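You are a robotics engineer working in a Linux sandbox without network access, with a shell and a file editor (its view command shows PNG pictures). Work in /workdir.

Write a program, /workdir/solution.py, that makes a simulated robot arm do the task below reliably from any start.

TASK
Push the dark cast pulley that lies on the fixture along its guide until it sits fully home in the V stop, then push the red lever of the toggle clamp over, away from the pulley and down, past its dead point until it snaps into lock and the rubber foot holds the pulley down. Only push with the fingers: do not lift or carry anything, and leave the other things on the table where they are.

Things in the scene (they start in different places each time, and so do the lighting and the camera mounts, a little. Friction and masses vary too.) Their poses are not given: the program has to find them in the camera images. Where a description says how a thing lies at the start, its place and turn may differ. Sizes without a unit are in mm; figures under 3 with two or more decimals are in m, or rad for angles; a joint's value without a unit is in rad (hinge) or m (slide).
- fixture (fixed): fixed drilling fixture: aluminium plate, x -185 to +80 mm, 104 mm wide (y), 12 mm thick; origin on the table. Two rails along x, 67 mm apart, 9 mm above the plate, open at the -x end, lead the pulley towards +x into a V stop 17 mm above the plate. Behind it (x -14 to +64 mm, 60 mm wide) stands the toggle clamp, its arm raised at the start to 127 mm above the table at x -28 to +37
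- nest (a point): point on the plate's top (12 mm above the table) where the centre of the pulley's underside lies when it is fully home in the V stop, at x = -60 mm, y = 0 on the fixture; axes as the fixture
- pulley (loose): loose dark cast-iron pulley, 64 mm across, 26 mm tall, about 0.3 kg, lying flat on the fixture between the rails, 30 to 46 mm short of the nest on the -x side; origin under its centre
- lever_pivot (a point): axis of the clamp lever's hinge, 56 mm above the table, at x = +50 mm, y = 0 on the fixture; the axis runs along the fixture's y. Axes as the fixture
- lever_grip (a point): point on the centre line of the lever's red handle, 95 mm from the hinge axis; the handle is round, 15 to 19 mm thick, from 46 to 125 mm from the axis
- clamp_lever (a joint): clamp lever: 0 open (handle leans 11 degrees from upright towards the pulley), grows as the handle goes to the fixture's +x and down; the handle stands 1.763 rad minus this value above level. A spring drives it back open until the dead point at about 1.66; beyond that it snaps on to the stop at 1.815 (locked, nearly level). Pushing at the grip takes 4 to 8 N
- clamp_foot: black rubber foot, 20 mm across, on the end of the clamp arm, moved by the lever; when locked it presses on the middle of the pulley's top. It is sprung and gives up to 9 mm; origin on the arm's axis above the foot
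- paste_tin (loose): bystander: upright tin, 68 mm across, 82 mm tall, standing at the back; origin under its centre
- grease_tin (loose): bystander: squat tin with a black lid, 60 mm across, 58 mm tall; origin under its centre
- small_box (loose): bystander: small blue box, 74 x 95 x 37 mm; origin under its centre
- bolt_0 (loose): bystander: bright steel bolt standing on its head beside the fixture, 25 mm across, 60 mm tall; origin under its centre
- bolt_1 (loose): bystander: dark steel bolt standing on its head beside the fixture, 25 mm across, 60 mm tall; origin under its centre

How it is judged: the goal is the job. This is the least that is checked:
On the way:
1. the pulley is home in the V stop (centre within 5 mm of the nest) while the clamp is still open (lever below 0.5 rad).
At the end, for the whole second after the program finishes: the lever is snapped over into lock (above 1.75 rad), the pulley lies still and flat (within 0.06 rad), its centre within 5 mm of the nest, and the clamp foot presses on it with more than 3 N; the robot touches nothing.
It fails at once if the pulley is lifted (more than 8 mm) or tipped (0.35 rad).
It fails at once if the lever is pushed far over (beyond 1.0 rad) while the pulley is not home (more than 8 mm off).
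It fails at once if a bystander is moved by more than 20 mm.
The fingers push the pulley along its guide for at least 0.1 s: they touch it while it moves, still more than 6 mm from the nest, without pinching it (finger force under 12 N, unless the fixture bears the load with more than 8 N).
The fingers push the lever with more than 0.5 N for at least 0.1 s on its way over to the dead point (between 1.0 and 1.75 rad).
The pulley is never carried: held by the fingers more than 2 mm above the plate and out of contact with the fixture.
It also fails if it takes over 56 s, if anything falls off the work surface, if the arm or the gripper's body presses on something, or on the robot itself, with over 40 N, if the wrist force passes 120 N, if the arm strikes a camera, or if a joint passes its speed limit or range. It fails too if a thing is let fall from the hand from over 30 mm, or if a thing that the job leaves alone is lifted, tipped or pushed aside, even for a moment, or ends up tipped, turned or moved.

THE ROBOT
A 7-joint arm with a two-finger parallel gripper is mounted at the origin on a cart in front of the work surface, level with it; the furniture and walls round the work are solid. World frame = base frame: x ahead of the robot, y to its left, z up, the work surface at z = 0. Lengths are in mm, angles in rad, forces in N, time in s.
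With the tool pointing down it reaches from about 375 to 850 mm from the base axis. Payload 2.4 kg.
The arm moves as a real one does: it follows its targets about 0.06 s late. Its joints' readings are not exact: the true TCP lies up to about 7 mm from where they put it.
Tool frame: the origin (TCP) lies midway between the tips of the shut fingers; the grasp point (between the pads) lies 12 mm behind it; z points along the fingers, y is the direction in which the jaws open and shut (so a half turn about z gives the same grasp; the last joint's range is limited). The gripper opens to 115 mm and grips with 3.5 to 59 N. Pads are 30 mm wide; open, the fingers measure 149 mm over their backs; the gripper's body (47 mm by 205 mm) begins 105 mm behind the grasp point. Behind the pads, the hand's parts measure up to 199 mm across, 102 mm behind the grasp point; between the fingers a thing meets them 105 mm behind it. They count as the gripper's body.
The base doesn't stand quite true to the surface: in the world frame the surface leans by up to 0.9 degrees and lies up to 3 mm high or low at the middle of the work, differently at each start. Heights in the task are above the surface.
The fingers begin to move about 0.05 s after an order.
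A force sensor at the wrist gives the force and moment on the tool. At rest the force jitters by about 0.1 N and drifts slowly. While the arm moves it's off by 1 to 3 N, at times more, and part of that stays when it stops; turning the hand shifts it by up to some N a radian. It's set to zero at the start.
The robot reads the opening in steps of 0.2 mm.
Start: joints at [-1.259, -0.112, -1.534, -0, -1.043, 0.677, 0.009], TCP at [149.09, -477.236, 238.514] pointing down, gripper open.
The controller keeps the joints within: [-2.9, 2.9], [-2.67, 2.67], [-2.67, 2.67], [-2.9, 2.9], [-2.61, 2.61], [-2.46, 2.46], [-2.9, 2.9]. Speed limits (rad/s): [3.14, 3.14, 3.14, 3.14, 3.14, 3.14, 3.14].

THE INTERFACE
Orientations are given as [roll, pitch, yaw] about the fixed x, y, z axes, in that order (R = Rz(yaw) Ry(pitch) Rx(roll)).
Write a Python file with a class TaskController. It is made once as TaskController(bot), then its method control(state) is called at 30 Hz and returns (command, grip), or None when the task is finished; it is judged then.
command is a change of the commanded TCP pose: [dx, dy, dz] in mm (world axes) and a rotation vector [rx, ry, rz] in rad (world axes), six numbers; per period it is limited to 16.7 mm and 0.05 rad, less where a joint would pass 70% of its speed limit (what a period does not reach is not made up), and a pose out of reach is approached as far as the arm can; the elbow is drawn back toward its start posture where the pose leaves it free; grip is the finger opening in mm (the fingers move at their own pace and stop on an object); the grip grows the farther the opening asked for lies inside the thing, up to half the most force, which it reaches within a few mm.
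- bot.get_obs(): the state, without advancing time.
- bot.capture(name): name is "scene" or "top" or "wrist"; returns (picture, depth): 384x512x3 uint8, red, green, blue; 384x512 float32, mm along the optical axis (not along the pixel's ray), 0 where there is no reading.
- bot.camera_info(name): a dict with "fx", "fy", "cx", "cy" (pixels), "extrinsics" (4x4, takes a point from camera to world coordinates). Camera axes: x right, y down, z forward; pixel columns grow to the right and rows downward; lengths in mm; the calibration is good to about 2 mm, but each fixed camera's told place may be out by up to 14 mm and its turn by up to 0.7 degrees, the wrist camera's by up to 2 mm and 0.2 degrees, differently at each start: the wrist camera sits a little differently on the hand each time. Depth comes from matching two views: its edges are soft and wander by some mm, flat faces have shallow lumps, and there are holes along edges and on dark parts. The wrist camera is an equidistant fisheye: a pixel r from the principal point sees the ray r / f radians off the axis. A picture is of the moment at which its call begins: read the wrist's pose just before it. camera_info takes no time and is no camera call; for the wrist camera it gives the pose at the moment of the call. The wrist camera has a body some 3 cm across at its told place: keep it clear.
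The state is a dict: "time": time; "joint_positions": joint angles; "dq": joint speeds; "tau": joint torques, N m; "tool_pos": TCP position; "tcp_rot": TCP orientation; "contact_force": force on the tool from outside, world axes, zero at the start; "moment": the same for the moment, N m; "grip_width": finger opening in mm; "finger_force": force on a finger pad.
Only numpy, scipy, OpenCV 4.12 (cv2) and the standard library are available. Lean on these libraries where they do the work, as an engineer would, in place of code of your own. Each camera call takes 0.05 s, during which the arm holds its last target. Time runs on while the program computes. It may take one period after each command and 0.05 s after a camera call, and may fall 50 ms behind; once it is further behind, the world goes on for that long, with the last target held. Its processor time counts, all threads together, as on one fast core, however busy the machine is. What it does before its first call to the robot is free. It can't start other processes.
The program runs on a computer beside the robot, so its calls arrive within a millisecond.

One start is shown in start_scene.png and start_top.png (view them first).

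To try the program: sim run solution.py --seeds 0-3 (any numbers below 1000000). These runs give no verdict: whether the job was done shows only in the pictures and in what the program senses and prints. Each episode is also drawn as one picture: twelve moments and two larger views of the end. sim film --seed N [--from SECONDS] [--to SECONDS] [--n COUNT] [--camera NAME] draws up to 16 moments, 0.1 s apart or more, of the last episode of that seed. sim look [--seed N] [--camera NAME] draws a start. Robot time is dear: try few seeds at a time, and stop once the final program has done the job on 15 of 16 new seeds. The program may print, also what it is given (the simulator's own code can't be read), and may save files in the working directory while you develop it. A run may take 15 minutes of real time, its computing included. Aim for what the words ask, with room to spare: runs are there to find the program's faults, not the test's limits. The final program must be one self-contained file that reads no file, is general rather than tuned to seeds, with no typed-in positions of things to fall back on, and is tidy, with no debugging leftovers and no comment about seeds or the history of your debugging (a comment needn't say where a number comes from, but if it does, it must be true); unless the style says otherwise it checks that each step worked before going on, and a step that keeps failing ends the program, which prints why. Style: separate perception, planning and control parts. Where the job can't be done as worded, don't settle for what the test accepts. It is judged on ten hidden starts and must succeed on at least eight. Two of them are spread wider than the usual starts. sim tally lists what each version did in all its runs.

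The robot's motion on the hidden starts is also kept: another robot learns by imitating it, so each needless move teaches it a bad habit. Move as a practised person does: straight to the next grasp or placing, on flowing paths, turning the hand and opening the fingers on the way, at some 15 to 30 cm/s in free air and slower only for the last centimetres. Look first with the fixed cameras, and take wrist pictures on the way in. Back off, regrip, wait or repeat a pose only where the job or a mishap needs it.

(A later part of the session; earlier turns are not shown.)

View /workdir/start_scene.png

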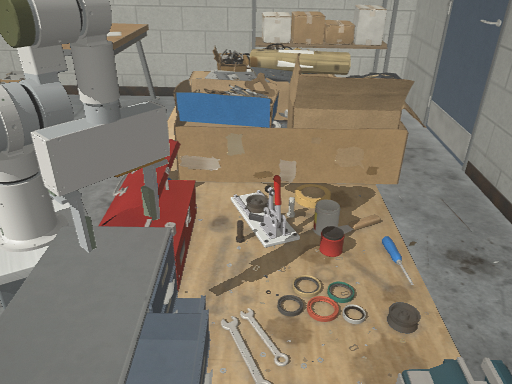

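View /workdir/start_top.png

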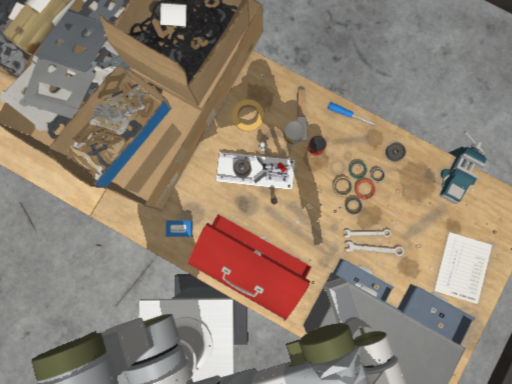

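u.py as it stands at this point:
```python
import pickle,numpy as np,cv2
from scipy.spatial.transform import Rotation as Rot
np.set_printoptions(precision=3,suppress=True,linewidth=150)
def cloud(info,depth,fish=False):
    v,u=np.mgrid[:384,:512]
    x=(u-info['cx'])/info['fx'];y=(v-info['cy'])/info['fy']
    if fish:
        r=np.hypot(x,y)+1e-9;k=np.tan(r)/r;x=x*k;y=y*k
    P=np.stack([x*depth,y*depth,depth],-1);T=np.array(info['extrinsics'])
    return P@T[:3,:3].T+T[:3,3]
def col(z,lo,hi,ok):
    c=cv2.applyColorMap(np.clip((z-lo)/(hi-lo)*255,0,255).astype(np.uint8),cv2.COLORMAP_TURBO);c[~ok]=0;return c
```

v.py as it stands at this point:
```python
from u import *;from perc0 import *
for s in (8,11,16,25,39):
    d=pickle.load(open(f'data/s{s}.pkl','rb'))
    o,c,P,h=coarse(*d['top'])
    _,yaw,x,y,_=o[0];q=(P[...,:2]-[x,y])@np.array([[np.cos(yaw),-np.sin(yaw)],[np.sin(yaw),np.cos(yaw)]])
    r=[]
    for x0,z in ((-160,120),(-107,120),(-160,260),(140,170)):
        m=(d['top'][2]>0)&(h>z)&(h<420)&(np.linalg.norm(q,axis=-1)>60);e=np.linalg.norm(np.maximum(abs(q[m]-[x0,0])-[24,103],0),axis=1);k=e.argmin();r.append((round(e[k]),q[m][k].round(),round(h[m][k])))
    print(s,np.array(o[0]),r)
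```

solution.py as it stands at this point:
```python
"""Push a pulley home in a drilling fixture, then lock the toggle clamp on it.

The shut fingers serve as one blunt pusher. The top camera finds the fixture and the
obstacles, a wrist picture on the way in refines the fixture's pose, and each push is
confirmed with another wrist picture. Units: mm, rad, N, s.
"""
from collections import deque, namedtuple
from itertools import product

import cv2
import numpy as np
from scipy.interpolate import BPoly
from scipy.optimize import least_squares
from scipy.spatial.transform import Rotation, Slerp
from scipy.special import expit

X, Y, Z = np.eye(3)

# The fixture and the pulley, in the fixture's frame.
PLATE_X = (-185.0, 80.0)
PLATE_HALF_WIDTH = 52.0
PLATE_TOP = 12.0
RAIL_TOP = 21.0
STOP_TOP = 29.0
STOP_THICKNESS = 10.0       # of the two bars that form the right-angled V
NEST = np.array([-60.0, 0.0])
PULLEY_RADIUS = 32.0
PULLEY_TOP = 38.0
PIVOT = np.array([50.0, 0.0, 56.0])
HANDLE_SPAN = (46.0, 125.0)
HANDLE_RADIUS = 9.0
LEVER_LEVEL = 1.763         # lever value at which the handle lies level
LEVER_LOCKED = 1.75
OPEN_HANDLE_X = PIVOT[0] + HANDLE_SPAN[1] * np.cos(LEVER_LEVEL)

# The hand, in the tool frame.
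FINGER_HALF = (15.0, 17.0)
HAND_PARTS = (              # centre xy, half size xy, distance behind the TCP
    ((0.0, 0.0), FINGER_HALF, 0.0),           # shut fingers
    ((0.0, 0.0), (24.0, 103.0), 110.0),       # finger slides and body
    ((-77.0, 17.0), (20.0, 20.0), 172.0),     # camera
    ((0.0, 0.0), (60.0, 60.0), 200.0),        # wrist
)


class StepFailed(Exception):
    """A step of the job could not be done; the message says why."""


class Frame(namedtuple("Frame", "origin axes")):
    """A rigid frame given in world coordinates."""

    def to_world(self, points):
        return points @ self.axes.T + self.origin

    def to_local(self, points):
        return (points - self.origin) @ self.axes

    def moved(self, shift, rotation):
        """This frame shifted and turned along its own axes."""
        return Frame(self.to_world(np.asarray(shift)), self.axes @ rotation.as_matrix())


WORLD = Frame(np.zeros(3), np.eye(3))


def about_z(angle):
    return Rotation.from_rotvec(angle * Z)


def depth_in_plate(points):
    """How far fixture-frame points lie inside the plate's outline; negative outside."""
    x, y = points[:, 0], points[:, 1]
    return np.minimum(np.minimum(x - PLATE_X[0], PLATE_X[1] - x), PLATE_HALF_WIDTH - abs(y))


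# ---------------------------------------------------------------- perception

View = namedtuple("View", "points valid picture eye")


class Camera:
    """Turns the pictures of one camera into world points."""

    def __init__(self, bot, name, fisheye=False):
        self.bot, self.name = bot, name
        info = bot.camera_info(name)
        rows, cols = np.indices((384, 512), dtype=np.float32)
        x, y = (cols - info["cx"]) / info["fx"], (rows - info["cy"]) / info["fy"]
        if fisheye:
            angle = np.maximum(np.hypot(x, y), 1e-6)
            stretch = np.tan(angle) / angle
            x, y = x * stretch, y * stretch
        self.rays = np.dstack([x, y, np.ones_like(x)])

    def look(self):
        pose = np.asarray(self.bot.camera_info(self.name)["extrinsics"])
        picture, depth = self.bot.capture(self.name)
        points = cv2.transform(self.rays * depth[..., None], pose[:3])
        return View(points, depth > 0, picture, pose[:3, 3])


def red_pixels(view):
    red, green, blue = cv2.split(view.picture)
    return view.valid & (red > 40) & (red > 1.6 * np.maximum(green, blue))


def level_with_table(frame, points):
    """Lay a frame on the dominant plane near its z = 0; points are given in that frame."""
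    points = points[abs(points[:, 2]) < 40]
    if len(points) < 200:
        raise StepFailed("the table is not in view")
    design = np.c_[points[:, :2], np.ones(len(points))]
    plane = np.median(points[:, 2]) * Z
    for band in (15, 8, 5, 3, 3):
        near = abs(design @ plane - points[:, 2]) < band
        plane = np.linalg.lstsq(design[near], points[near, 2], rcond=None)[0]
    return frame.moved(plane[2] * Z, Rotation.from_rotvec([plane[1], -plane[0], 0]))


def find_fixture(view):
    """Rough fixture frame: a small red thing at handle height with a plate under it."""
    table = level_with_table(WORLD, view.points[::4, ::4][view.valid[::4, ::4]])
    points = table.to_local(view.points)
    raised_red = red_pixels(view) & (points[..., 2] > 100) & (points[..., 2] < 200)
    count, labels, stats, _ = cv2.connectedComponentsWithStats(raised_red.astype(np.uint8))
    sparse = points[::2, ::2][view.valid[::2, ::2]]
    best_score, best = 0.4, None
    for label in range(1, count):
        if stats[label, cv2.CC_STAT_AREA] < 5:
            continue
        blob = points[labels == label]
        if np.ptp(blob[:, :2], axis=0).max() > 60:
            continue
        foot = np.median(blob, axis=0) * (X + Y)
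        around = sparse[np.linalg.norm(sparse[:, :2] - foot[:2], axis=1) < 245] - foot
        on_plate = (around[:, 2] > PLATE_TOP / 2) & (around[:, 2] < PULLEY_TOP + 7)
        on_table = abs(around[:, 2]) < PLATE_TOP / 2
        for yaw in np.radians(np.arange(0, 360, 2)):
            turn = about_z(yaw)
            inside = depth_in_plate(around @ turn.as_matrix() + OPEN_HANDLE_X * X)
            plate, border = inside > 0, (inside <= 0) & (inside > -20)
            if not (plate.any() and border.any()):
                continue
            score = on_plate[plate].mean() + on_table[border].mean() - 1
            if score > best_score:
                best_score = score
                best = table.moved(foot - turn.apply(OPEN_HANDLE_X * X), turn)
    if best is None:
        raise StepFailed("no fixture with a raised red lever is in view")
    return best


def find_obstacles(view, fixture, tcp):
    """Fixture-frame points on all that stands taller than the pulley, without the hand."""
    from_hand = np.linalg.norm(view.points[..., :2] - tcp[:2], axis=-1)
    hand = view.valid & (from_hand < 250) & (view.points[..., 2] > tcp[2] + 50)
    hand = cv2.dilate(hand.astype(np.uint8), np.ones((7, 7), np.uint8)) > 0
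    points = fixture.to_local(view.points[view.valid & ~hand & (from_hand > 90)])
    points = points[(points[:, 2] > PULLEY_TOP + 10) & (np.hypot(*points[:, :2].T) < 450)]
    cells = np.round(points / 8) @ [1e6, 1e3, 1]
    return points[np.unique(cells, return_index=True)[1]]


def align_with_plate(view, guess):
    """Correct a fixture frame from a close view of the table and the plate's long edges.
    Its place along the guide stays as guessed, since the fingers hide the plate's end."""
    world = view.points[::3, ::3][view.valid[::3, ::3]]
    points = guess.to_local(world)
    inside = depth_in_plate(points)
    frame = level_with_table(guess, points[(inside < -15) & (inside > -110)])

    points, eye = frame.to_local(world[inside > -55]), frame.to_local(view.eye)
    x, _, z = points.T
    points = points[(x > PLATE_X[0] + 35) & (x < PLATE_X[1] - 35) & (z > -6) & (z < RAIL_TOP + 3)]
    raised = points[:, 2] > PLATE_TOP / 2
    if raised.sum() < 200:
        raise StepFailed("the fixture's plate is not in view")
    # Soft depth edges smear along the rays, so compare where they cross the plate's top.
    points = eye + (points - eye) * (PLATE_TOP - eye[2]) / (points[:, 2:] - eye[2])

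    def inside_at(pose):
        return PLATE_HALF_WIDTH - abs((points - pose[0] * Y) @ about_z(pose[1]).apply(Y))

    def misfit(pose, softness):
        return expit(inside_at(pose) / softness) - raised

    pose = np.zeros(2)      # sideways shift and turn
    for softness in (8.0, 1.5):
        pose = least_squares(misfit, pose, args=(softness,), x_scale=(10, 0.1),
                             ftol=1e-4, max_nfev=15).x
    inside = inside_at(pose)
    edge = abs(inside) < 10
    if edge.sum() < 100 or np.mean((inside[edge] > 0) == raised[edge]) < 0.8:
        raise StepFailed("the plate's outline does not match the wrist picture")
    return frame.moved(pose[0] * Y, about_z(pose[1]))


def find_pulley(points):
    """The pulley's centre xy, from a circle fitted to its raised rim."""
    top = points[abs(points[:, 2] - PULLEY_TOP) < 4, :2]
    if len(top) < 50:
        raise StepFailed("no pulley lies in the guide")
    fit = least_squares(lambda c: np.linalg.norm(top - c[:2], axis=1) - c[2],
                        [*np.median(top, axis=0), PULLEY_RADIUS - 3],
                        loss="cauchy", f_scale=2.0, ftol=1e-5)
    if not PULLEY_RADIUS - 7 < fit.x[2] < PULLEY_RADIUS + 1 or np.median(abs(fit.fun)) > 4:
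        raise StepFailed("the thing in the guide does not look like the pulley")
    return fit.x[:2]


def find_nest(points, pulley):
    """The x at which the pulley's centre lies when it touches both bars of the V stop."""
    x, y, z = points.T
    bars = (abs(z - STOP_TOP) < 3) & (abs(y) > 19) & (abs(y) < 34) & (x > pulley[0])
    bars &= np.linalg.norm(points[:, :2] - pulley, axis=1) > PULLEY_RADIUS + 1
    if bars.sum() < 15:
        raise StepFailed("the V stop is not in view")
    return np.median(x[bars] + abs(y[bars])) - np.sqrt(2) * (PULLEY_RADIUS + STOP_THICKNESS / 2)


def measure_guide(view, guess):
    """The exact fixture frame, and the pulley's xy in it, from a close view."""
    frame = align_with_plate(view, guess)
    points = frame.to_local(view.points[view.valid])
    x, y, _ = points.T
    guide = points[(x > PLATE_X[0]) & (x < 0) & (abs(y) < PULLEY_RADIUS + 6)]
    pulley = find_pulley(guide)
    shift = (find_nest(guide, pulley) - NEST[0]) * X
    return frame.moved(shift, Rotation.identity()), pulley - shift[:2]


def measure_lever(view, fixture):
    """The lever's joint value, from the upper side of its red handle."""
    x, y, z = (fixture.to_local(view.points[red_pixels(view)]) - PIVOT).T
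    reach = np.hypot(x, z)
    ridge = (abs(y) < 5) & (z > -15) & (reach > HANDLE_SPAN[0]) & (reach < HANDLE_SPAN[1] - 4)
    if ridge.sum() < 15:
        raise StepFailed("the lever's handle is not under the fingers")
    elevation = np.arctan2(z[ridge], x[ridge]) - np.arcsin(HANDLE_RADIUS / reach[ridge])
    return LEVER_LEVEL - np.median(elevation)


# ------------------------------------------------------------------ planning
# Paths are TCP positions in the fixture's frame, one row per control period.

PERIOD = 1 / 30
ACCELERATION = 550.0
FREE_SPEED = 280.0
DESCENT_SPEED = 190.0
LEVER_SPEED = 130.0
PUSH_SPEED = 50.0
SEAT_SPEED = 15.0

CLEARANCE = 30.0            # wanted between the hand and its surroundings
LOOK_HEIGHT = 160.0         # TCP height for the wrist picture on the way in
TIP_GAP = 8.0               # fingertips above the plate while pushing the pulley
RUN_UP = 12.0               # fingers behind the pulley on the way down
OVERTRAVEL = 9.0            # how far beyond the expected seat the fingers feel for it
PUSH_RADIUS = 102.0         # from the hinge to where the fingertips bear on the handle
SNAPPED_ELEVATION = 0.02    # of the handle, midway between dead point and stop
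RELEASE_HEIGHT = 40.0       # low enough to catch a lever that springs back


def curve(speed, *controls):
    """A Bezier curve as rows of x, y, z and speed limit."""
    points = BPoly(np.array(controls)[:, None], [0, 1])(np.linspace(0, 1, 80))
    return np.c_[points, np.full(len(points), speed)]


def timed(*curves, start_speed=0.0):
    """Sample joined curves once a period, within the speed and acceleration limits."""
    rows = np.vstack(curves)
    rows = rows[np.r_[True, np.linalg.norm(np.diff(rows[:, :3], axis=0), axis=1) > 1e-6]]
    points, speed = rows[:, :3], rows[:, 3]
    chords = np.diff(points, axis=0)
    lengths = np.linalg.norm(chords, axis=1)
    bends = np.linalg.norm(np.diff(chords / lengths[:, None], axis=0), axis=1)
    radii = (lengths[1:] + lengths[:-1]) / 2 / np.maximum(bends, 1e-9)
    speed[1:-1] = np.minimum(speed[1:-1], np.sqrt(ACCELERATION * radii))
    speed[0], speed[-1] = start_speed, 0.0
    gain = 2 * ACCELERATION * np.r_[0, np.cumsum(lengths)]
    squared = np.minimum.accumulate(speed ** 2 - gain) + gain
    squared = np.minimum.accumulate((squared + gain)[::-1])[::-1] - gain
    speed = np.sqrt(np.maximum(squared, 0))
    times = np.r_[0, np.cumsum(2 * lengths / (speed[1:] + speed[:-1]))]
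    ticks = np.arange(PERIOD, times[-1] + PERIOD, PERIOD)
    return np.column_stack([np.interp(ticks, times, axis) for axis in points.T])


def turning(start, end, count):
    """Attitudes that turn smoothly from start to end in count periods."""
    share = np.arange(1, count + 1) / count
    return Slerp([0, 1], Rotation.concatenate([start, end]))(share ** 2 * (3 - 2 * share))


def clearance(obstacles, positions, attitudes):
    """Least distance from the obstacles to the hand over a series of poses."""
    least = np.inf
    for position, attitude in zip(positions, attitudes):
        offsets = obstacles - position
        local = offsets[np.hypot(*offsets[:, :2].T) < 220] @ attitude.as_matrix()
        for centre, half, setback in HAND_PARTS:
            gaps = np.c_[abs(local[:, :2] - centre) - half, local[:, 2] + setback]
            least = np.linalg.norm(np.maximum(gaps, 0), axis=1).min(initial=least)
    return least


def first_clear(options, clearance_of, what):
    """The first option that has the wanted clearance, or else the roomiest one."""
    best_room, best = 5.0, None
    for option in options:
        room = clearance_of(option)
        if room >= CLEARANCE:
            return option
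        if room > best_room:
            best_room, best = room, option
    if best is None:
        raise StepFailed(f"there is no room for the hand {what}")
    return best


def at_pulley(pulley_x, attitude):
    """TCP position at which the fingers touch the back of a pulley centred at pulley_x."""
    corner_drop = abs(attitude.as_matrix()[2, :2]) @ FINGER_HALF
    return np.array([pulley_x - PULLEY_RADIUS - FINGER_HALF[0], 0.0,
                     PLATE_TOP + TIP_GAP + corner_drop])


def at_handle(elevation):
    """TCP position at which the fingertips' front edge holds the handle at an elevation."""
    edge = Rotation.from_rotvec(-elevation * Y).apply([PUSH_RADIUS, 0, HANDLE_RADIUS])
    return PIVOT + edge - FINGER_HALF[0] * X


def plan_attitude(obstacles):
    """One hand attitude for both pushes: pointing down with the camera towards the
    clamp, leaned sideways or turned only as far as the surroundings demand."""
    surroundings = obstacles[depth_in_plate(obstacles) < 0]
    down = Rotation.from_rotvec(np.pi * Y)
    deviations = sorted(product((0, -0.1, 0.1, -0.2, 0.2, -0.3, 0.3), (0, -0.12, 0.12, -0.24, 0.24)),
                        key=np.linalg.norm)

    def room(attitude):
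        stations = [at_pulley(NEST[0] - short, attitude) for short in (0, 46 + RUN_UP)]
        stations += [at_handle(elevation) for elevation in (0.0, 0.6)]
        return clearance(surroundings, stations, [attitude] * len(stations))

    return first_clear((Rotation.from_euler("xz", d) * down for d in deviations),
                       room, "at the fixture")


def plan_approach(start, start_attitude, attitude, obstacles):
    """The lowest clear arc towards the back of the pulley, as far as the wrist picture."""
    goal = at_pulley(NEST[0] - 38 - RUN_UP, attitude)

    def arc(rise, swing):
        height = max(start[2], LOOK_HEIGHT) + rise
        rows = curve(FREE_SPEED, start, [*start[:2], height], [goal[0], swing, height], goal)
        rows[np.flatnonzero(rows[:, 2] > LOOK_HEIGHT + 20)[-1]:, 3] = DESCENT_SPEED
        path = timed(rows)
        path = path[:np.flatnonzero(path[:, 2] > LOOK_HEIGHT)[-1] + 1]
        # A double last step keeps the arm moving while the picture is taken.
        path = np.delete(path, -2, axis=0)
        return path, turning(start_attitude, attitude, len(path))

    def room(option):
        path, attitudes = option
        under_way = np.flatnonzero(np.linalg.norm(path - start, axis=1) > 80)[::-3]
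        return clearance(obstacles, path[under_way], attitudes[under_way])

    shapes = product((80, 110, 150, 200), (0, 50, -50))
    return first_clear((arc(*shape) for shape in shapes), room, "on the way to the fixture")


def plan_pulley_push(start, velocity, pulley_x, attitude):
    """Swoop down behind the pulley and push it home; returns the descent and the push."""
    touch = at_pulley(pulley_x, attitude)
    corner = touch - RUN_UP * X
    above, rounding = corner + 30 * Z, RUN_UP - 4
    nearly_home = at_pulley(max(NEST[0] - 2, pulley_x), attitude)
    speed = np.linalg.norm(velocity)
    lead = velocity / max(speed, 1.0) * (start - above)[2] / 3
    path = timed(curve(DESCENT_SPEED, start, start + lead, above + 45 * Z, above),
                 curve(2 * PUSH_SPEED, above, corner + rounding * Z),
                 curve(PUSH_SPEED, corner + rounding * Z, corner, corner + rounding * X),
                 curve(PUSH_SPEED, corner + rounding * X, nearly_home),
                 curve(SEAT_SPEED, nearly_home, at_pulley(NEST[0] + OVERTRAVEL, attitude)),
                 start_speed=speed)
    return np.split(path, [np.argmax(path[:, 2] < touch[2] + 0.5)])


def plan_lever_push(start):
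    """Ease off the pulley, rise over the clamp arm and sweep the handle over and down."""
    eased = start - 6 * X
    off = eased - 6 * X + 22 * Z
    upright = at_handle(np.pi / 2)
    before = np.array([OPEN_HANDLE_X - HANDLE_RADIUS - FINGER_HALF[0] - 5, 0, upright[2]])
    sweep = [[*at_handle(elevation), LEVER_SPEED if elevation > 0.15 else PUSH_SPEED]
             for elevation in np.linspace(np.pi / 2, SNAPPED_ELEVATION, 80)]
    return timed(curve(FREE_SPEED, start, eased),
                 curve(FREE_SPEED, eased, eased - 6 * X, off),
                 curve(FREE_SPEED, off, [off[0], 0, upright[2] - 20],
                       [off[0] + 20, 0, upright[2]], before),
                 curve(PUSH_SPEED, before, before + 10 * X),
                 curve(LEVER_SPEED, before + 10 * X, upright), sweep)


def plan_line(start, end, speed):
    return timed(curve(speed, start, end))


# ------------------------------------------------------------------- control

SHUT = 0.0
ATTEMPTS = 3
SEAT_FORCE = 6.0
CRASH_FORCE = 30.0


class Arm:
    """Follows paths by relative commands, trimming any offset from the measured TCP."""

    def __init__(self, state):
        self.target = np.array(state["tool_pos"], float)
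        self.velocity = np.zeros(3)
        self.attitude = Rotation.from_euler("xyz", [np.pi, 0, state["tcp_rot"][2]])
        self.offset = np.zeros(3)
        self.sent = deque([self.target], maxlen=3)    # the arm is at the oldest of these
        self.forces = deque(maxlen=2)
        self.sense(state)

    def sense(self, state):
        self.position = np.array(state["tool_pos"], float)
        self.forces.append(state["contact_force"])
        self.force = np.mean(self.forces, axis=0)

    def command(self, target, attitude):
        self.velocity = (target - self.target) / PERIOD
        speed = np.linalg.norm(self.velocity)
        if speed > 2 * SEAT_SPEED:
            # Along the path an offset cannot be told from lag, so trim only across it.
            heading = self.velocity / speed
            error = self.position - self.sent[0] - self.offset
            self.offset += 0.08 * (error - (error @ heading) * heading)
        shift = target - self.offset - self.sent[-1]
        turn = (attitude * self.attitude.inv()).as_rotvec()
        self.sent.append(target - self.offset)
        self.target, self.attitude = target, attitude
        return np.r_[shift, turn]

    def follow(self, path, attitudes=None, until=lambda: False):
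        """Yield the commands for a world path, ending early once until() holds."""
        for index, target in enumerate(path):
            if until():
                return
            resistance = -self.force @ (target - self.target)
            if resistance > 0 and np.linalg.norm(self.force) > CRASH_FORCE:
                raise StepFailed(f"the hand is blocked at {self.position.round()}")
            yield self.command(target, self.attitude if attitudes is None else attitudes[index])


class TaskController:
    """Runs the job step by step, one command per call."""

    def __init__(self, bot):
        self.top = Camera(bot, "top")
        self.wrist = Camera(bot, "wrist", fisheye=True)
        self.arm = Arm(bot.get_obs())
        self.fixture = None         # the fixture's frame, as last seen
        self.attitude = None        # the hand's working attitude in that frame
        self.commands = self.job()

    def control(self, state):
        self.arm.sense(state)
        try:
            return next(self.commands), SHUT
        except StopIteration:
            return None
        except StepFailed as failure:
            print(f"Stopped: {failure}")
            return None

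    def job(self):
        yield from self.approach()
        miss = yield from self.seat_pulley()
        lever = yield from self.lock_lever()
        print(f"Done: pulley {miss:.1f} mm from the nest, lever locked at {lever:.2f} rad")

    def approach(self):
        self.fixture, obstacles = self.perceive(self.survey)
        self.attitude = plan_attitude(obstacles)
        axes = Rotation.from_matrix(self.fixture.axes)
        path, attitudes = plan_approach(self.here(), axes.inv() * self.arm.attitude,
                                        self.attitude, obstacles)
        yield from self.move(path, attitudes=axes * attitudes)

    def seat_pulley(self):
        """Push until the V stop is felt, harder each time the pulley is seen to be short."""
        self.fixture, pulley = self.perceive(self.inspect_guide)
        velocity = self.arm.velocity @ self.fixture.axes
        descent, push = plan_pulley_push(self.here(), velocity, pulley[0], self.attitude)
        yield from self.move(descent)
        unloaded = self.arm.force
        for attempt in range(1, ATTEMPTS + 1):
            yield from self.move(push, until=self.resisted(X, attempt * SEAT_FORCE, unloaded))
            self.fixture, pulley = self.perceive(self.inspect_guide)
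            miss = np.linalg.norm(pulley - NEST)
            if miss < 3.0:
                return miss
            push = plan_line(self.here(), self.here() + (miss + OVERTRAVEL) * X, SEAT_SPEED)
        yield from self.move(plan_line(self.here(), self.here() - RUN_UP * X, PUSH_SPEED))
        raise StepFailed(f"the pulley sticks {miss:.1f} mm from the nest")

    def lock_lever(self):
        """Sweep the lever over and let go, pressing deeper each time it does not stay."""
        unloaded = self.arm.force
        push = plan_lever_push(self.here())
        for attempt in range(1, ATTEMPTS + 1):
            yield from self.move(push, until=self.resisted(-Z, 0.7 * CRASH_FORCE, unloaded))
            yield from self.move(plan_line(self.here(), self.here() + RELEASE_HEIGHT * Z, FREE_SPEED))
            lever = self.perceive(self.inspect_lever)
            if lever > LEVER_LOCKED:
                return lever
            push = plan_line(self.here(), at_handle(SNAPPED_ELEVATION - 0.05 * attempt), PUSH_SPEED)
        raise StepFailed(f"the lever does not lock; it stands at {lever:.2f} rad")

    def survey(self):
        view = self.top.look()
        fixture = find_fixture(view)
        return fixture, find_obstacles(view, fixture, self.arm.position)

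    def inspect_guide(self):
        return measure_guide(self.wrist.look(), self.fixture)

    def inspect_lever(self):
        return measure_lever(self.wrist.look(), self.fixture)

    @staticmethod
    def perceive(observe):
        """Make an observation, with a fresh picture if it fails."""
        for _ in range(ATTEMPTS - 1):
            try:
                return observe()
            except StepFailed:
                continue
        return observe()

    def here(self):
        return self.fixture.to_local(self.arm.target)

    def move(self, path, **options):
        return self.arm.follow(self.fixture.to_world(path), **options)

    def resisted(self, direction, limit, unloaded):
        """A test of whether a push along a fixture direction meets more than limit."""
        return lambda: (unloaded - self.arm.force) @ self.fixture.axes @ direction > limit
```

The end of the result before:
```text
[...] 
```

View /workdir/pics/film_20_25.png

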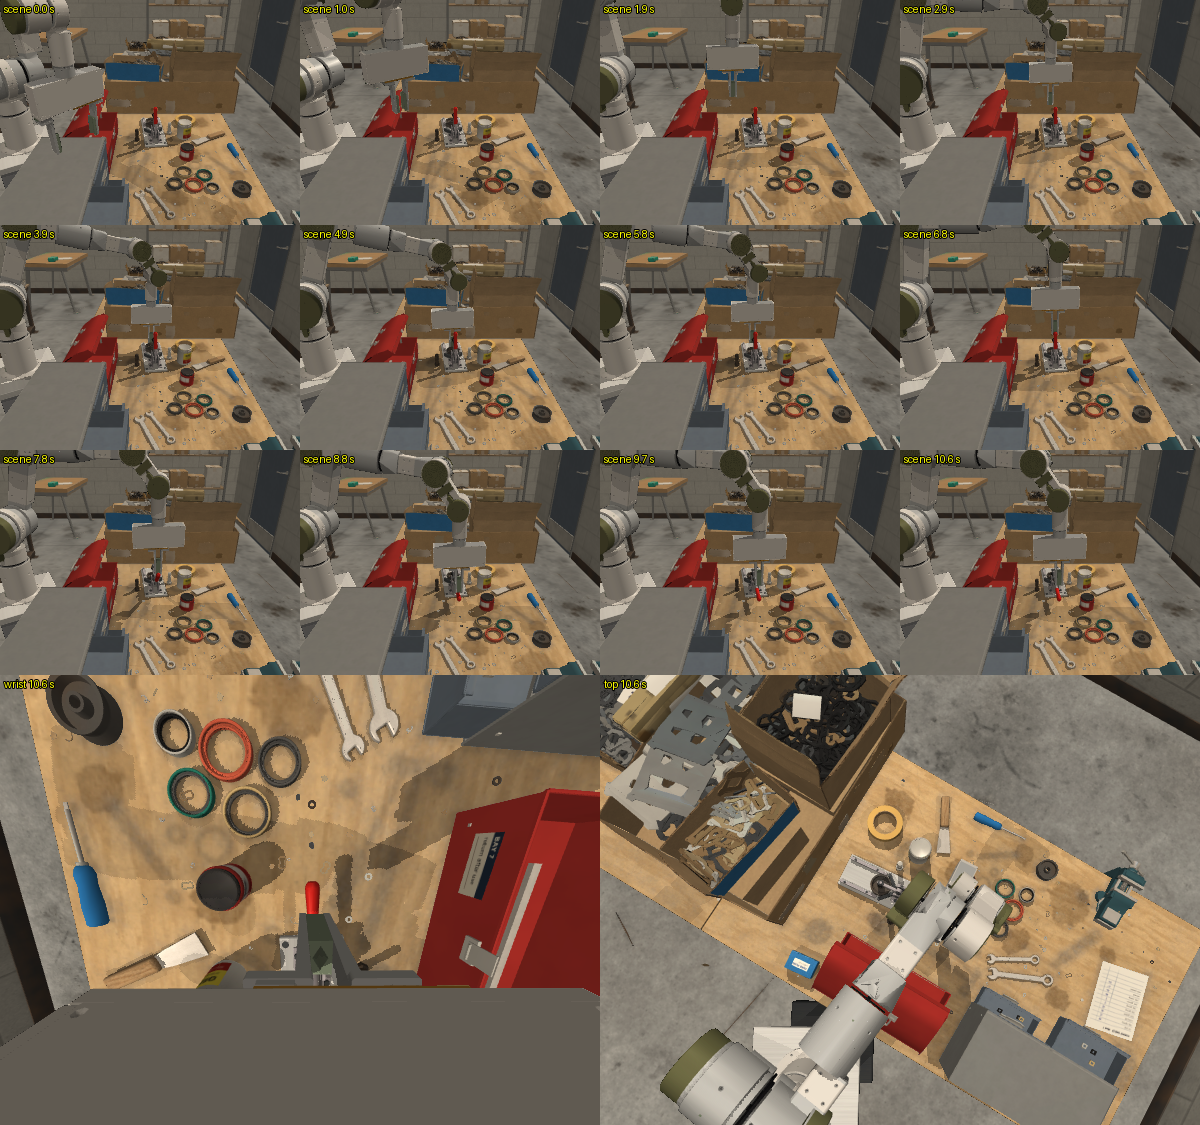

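```bash
cd /workdir; cat > v.py <<'E'
from u import *
np.set_printoptions(precision=1)
for tag in (5544,4899,5157,4633):
    log,(o,A),_=pickle.load(open(f'data/r_{tag}.pkl','rb'))
    t=np.array([l[0]['time'] for l in log]);m=np.array([l[0]['tool_pos'] for l in log]);off=np.array([l[2] for l in log])
    true=np.array([149.09,-477.236,238.514])-m[0];c=np.array([l[1] for l in log])-off+true
    E=lambda L:m-np.column_stack([np.interp(t-L,t,a) for a in c.T])
    L=min(np.arange(.05,.15,.002),key=lambda L:(E(L)**2).sum());print(tag,'lag',L,'true',true)
    for k in range(0,len(t),14):print('  %.1f'%t[k],'err',E(L)[k],'trim-true',off[k]-true)
E
python3 v.py
```

```text
5544 lag 0.10200000000000005 true [-0.5 -0.6  3.2]
  0.0 err [ 0.4  0.6 -4.1] trim-true [ 0.5  0.6 -3.2]
  0.6 err [ -3.    8.1 -10.3] trim-true [-1.1  5.3 -6.5]
  1.1 err [-1.3  7.3 -8.2] trim-true [-1.9  6.9 -8.4]
  1.5 err [-7.3  9.8 -8.6] trim-true [-3.5  9.  -7.9]
  2.0 err [-9.5  7.5 -9.8] trim-true [-5.1 10.  -9.9]
  2.5 err [-11.4   3.1  -7.7] trim-true [ -7.1   8.8 -12.8]
  3.0 err [-2.2  1.5 -4.2] trim-true [ -3.8   6.4 -12.2]
  3.5 err [ 0.7 -0.3 -0.2] trim-true [ -0.8   2.7 -12. ]
  3.9 err [-0.3  2.3 -1.2] trim-true [-1.   0.2 -5.5]
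  4.4 err [ 0.1  1.  -2.3] trim-true [-1.   0.2 -3.4]
  4.9 err [ 0.2 -0.3 -0.6] trim-true [-0.3 -0.1 -2.4]
  5.4 err [ 1.   2.4 -0.3] trim-true [-0.3 -0.1 -1.9]
  5.8 err [-2.7 -1.8 -0.8] trim-true [-2.  -1.2 -1.5]
  6.3 err [-0.9  0.2  0.6] trim-true [-0.2  0.4  0.4]
  6.8 err [-0.8 -0.3 -0.5] trim-true [-0.3  0.4  0.1]
  7.2 err [0.2 1.5 1.7] trim-true [-0.4  0.5  0.5]
  7.7 err [0.3 2.1 6.7] trim-true [-0.8 -0.2  2.3]
  8.2 err [-0.4 -2.1  7.5] trim-true [-1.3 -2.   3.4]
  8.6 err [ 0.4 -0.4  4.8] trim-true [-0.6 -1.9  3.4]
  9.1 err [ 0.7 -1.   0.3] trim-true [-0.7 -0.5  3.4]
4899 lag 0.09800000000000005 true [-0.1 -1.9  2.6]
  0.0 err [ 0.   1.8 -3.5] trim-true [ 0.1  1.9 -2.6]
  0.6 err [ 0.7 -0.7 -0.1] trim-true [ 0.4  0.8 -1.7]
  1.1 err [ 3.9 -1.2  3.9] trim-true [ 1.9 -1.2  1.9]
  1.6 err [1.5 1.2 3.1] trim-true [ 2.1 -0.8  4.1]
  2.0 err [-1.4  0.5  1.4] trim-true [0.2 0.1 2.5]
  2.5 err [ 2.4 -0.6  1.6] trim-true [ 0.6 -0.3  2.2]
  3.0 err [-0.2  0.5 -2.2] trim-true [ 0.2 -0.2  2.1]
  3.5 err [ 0.4  1.9 -0.4] trim-true [-0.   0.6  1.5]
  4.0 err [-1.1  0.6 -1.5] trim-true [-0.1  0.6  0. ]
  4.4 err [ 0.4  0.  -0.3] trim-true [-0.2  0.6 -0.6]
  4.9 err [ 0.1 -2.4 -0. ] trim-true [ 0.1  0.3 -0.3]
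  5.4 err [-0.3 -0.2  2.3] trim-true [-1.  -0.9 -0.1]
  5.9 err [ 0.9 -1.   3.9] trim-true [0.5 0.6 1.6]
  6.3 err [-0.3  0.5  0.2] trim-true [-0.4  0.8  1.3]
  6.8 err [ 0.2 -1.1 -0.3] trim-true [0.1 0.7 0.7]
  7.3 err [1.3 0.2 0. ] trim-true [0.8 0.7 0.5]
  7.7 err [ 1.2 -2.4  1.2] trim-true [ 1.3 -0.5  0.8]
  8.2 err [-1.1 -1.2 -2.2] trim-true [ 0.  -0.9  0.9]
5157 lag 0.09600000000000004 true [-0.5 -0.7  3. ]
  0.0 err [ 0.4  0.7 -4. ] trim-true [ 0.5  0.7 -3. ]
  0.6 err [ 0.5 -0.3 -0.6] trim-true [ 0.3  0.5 -2.3]
  1.1 err [1.9 0.5 3.6] trim-true [ 1.  -0.7  1.6]
  1.6 err [0.7 1.8 5.9] trim-true [0.6 0.2 3.9]
  2.0 err [-1.7  2.6  1.7] trim-true [-1.   1.5  3.3]
  2.5 err [-2.6  0.3  3.2] trim-true [-2.2  1.6  2.1]
  3.0 err [ 1.4  0.3 -0. ] trim-true [-0.2  0.3  2.2]
  3.5 err [ 0.8 -0.2 -0.2] trim-true [-0.3  0.1  2.2]
  3.9 err [-0.5  1.3 -2.9] trim-true [-0.2  0.6  0.3]
  4.4 err [ 0.  -0.2 -0.1] trim-true [ 0.3  0.4 -0.3]
  4.9 err [1.2 2.9 0.2] trim-true [ 0.3  0.4 -0.3]
  5.4 err [-2.8 -0.7 -2.4] trim-true [-1.4 -0.6  0.2]
  5.9 err [0.6 0.9 2.2] trim-true [0.6 0.9 1.5]
  6.3 err [ 0.9 -2.7  2.6] trim-true [0.8 0.7 1.4]
  6.8 err [-0.3  0.6  0.4] trim-true [0.4 0.9 0.9]
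  7.3 err [-1.9  1.6  1.9] trim-true [-0.7  1.2  1. ]
  7.7 err [-3.8  0.2  3. ] trim-true [-2.4  0.8  1.8]
  8.2 err [ 0.3 -1.5  1. ] trim-true [-2.2 -0.5  2.1]
  8.7 err [ 2.  -1.8  0.8] trim-true [-1.4 -0.1  2.1]
4633 lag 0.09600000000000004 true [-0.1 -1.9  3.1]
  0.0 err [ 0.1  1.8 -4.1] trim-true [ 0.1  1.9 -3.1]
  0.6 err [ 0.1 -1.2 -0.7] trim-true [ 0.3  0.6 -2.1]
  1.0 err [ 2.4 -0.7  3.4] trim-true [ 1.2 -0.9  0.7]
  1.5 err [1.2 0.8 5.2] trim-true [1.3 0.4 3.8]
  2.0 err [1.2 1.1 3.4] trim-true [1.5 0.7 4.3]
  2.5 err [ 0.1  0.7 -1. ] trim-true [ 0.4 -0.2  3.2]
  3.0 err [-1.6  1.1 -3. ] trim-true [-0.2  0.2  3. ]
  3.4 err [ 0.7  1.8 -0.3] trim-true [0.2 1.  1.7]
  3.9 err [ 0.2 -0.5 -0.2] trim-true [ 0.6  0.7 -0.2]
  4.3 err [-0.3 -0.5  0. ] trim-true [ 0.6  0.7 -0.1]
  4.9 err [1.8 1.8 0.2] trim-true [ 0.6  0.7 -0.1]
  5.3 err [-1.5 -0.7 -0.7] trim-true [-1.5 -0.1  0.4]
  5.8 err [-0.2  0.4  1.4] trim-true [0.7 0.6 1.6]
  6.3 err [-1.7 -1.2 -0.5] trim-true [0.3 0.8 0.5]
  6.7 err [-0.3 -0.5  1.7] trim-true [0.3 0.8 0.7]
  7.2 err [-0.5 -1.   2.6] trim-true [0.2 0.3 2.1]
  7.7 err [-1.2 -3.2  2.3] trim-true [-0.4 -1.2  3.2]
  8.1 err [-0.3 -0.6 -0.1] trim-true [-0.7 -1.1  3.3]
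  8.6 err [ 2.2 -2.7  2. ] trim-true [-0.7  0.1  3.3]
```

```bash
cd /workdir; cat > ed.py <<'E'
s=open('solution.py').read()
def rep(a,b):
    global s
    assert s.count(a)==1,a
    s=s.replace(a,b)
a=s.index("class Arm:");b=s.index("class TaskController")
s=s[:a]+'''class Arm:
    """Follows paths by relative commands, trimming any offset from the measured TCP."""

    def __init__(self, state):
        self.target = np.array(state["tool_pos"], float)
        self.velocity = np.zeros(3)
        self.attitude = Rotation.from_euler("xyz", [np.pi, 0, state["tcp_rot"][2]])
        self.grip = state["grip_width"]
        self.offset = np.zeros(3)
        self.sent = deque([np.r_[state["time"] - PERIOD, self.target]], maxlen=8)
        self.readings = deque(maxlen=2)
        self.unloaded = None
        self.sense(state)

    def sense(self, state):
        self.time = state["time"]
        self.position = np.array(state["tool_pos"], float)
        self.readings.append(state["contact_force"])

    def tare(self):
        """Take the present force reading as that of a hand that touches nothing."""
        self.unloaded = np.mean(self.readings, axis=0)

    @property
    def force(self):
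        """The contact force; taken as zero until the first tare."""
        if self.unloaded is None:
            return np.zeros(3)
        return np.mean(self.readings, axis=0) - self.unloaded

    def command(self, target, attitude):
        self.velocity = (target - self.target) / PERIOD
        if np.linalg.norm(self.velocity) > 2 * SEAT_SPEED:      # not while feeling for a stop
            times, *axes = np.transpose(self.sent)
            expected = [np.interp(self.time - ARM_LAG, times, axis) for axis in axes]
            self.offset += TRIM_GAIN * (self.position - expected - self.offset)
        shift = target - self.offset - self.sent[-1][1:]
        turn = (attitude * self.attitude.inv()).as_rotvec()
        self.sent.append(np.r_[self.time, target - self.offset])
        self.target, self.attitude = target, attitude
        return np.r_[shift, turn], self.grip

    def follow(self, path, attitudes=None, until=lambda: False):
        """Yield the commands for a world path, ending early once until() holds."""
        for index, target in enumerate(path):
            if until():
                return
            if self.force @ (target - self.target) < 0 and np.linalg.norm(self.force) > CRASH_FORCE:
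                raise StepFailed(f"the hand is blocked at {self.position.round()}")
            yield self.command(target, self.attitude if attitudes is None else attitudes[index])


'''+s[b:]
rep("CRASH_FORCE = 30.0\n","LEVER_FORCE = 22.0\nCRASH_FORCE = 30.0\nHOME_TOLERANCE = 2.5\nARM_LAG = 0.098             # from a command until the TCP reading has followed it\nTRIM_GAIN = 0.08\n")
rep("miss < 3.0","miss < HOME_TOLERANCE")
rep("next(self.commands), SHUT","next(self.commands)")
rep("    def approach(self):\n",'    def approach(self):\n        """Find the fixture and fly towards it, turning and shutting the hand on the way."""\n')
rep("        yield from self.move(path, attitudes=axes * attitudes)\n",'''        # The fingers may rest on something at the start, which spoils the sensor's zero.
        free = np.argmax(np.linalg.norm(path - self.here(), axis=1) > 3 * LIFT_OFF)
        yield from self.move(path[:free], attitudes=axes * attitudes[:free])
        self.arm.tare()
        self.arm.grip = SHUT
        yield from self.move(path[free:], attitudes=axes * attitudes[free:])
''')
rep("        yield from self.move(descent)\n        unloaded = self.arm.force\n","        yield from self.move(descent)\n        self.arm.tare()\n")
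rep("attempt * SEAT_FORCE, unloaded","attempt * SEAT_FORCE")
rep("        unloaded = self.arm.force\n","")
rep("0.7 * CRASH_FORCE, unloaded","LEVER_FORCE")
rep("direction, limit, unloaded","direction, limit")
rep("(unloaded - self.arm.force) @","-self.arm.force @")
rep("LOOK_HEIGHT = 160.0","LIFT_OFF = 15.0             # straight up from the start pose\nLOOK_HEIGHT = 160.0")
rep("curve(FREE_SPEED, start, [*start[:2], height]","curve(FREE_SPEED, lifted, [*start[:2], height]")
rep("path = timed(rows)","path = timed(curve(FREE_SPEED, start, lifted), rows)")
rep("    goal = at_pulley(NEST[0] - 38 - RUN_UP, attitude)\n","    lifted = start + LIFT_OFF * Z\n    goal = at_pulley(NEST[0] - np.mean(PULLEY_SHORTFALL) - RUN_UP, attitude)\n")
rep("stations = [at_pulley(NEST[0] - short, attitude) for short in (0, 46 + RUN_UP)]","stations = [at_pulley(NEST[0] - short, attitude)\n                    for short in (0, max(PULLEY_SHORTFALL) + RUN_UP)]")
rep("PULLEY_TOP = 38.0\n","PULLEY_TOP = 38.0\nPULLEY_SHORTFALL = (30.0, 46.0)\n")
open('solution.py','w').write(s)
E
python3 ed.py; cat >> devtail.py <<'E'
_f=first_clear
def first_clear(o,c,w):
    r=_f(o,c,w);print('room',w,round(c(r)));return r
E
cat > sm.py <<'E'
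from u import *;import sys,glob,os
np.set_printoptions(precision=1)
for f in sorted(glob.glob('data/r_*'),key=os.path.getmtime)[-int(sys.argv[1]):]:
    log,(o,A),_=pickle.load(open(f,'rb'))
    p=(np.array([l[0]['tool_pos'] for l in log])-o)@A;F=np.array([l[0]['contact_force'] for l in log])@A;z=F[25:45].mean(0);F-=z;ff=np.array([l[0]['finger_force'] for l in log])
    k=np.argmax(p[:,2]<40);low=p[:,2]<40;c=k+np.argmax(ff[k:]>0);lv=np.flatnonzero((ff>0)&(p[:,0]>-20)&(np.arange(len(p))>k))
    print(f[7:-4],'zero',z,'air F %.1f'%np.linalg.norm(F[20:k],axis=1).max(),'at z40',p[k],'touch',p[c],'zmin %.1f'%p[:,2].min(),'Fx %.1f ff %.1f'%(F[low,0].min(),ff[low].max()),'| lever',p[lv[0]],p[lv[-1]],'y %.1f'%abs(p[lv,1]).max(),'zmin %.1f'%p[lv[0]:,2].min())
E
cat solution.py devtail.py > dev.py; for s in 25 8 2-4; do sim run dev.py --seeds $s|grep -v drawn; done; python3 sm.py 5
```

```text
seed 25: ran (10.78 s, 0.1 s of it while the program computed)
  peaks (forces smoothed over 0.04 s; joint_speed as a share of its limit): {'wrist_N': 29.15, 'joint_speed': 0.33}
  printed:
    room at the fixture 44
    room on the way to the fixture 59
    t 2.58 shift [-14.9   7.1   6.6] [-0.002  0.     0.018] pulley [-104.8   -1.2] tcp [-77.2 -39.8 167.2]
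    t 5.30 shift [-1.  -0.   0.3] [0.    0.    0.007] pulley [-59.3   0.1] tcp [-104.7    0.4   20.4]
    Done: pulley 0.7 mm from the nest, lever locked at 1.84 rad
    tag 5546 att [ 0. -0.  0.]
1 run
seed 8: ran (10.16 s, 0.07 s of it while the program computed)
  peaks (forces smoothed over 0.04 s; joint_speed as a share of its limit): {'wrist_N': 9.6, 'joint_speed': 0.31}
  printed:
    room at the fixture 40
    room on the way to the fixture 43
    t 2.33 shift [-10.7  -4.2 -13.1] [-0.008 -0.002  0.004] pulley [-92.3  -1.2] tcp [-90.9 -37.4 185.5]
    t 4.67 shift [-1.1 -0.2  0.8] [-0. -0.  0.] pulley [-60.2   0. ] tcp [-105.5    1.5   21.6]
    Done: pulley 0.2 mm from the nest, lever locked at 1.84 rad
    tag 4897 att [-0.1 -0.   0. ]
1 run
seed 2: ran (10.37 s, 0.06 s of it while the program computed)
  peaks (forces smoothed over 0.04 s; joint_speed as a share of its limit): {'wrist_N': 9.35, 'joint_speed': 0.37}
  printed:
    room at the fixture 72
    room on the way to the fixture 50
    t 2.34 shift [  1.6  -8.5 -11.7] [-0.009 -0.01   0.019] pulley [-96.    0.6] tcp [-90.1 -20.  187.7]
    t 4.89 shift [-1.7 -0.5  0.6] [-0.    -0.    -0.007] pulley [-59.3   0. ] tcp [-103.7   -0.7   20.1]
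    Done: pulley 0.7 mm from the nest, lever locked at 1.84 rad
    tag 4957 att [ 0. -0.  0.]
seed 3: ran (10.5 s, 0.08 s of it while the program computed)
  peaks (forces smoothed over 0.04 s; joint_speed as a share of its limit): {'wrist_N': 8.27, 'joint_speed': 0.32}
  printed:
    room at the fixture 51
    room on the way to the fixture 51
    t 2.30 shift [-18.   -6.7  -9.8] [-0.006  0.007  0.033] pulley [-103.4    0.3] tcp [-92.1 -35.7 183.1]
    t 5.02 shift [-0.6  0.8  0.3] [ 0.    -0.     0.008] pulley [-59.5   0.1] tcp [-105.4    0.8   20.6]
    Done: pulley 0.5 mm from the nest, lever locked at 1.83 rad
    tag 5375 att [ 0. -0.  0.]
seed 4: ran (10.36 s, 0.17 s of it while the program computed)
  peaks (forces smoothed over 0.04 s; joint_speed as a share of its limit): {'wrist_N': 18.06, 'joint_speed': 0.36}
  printed:
    room at the fixture 46
    room on the way to the fixture 69
    t 2.46 shift [-7.2 10.4  5.3] [-0.002 -0.003  0.   ] pulley [-94.9  -0.9] tcp [-93.8 -42.3 167.8]
    t 4.88 shift [-0.1  0.3  0.2] [-0.     0.     0.008] pulley [-59.6  -0. ] tcp [-105.9    0.2   20.4]
    Done: pulley 0.4 mm from the nest, lever locked at 1.84 rad
    tag 5288 att [ 0. -0.  0.]
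3 run
5546 zero [ -1.   -5.2 -25.7] air F 7.8 at z40 [-163.2    4.1   37.4] touch [-150.4    0.7   17.4] zmin 17.4 Fx -10.3 ff 5.1 | lever [  5.8  -0.1 157.6] [136.    0.9  73.8] y 0.9 zmin 63.9
4897 zero [-0.9 -0.2  0.2] air F 7.2 at z40 [-150.1    1.7   37.5] touch [-137.8    0.3   21.5] zmin 19.4 Fx -10.4 ff 4.9 | lever [  5.    0.4 156.8] [136.9  -2.7  75. ] y 2.7 zmin 66.1
4957 zero [ 0.9 -0.1 -0.2] air F 6.0 at z40 [-154.1    0.9   38. ] touch [-137.3   -0.7   17.4] zmin 17.2 Fx -8.6 ff 4.3 | lever [  7.   -0.7 157.2] [134.4  -0.7  74.6] y 1.1 zmin 66.3
5375 zero [ 0.1  0.1 -0.6] air F 7.0 at z40 [-161.     1.8   38.2] touch [-149.6    0.7   20.6] zmin 18.2 Fx -8.3 ff 4.2 | lever [  5.3   0.4 156.9] [135.7  -2.7  74.1] y 2.7 zmin 66.2
5288 zero [ -2.2  -2.4 -14.8] air F 6.8 at z40 [-153.8    2.4   40. ] touch [-140.9    0.7   17.4] zmin 17.1 Fx -10.7 ff 5.0 | lever [  4.6  -0.2 158.1] [135.1  -0.2  75.4] y 0.2 zmin 66.0
```

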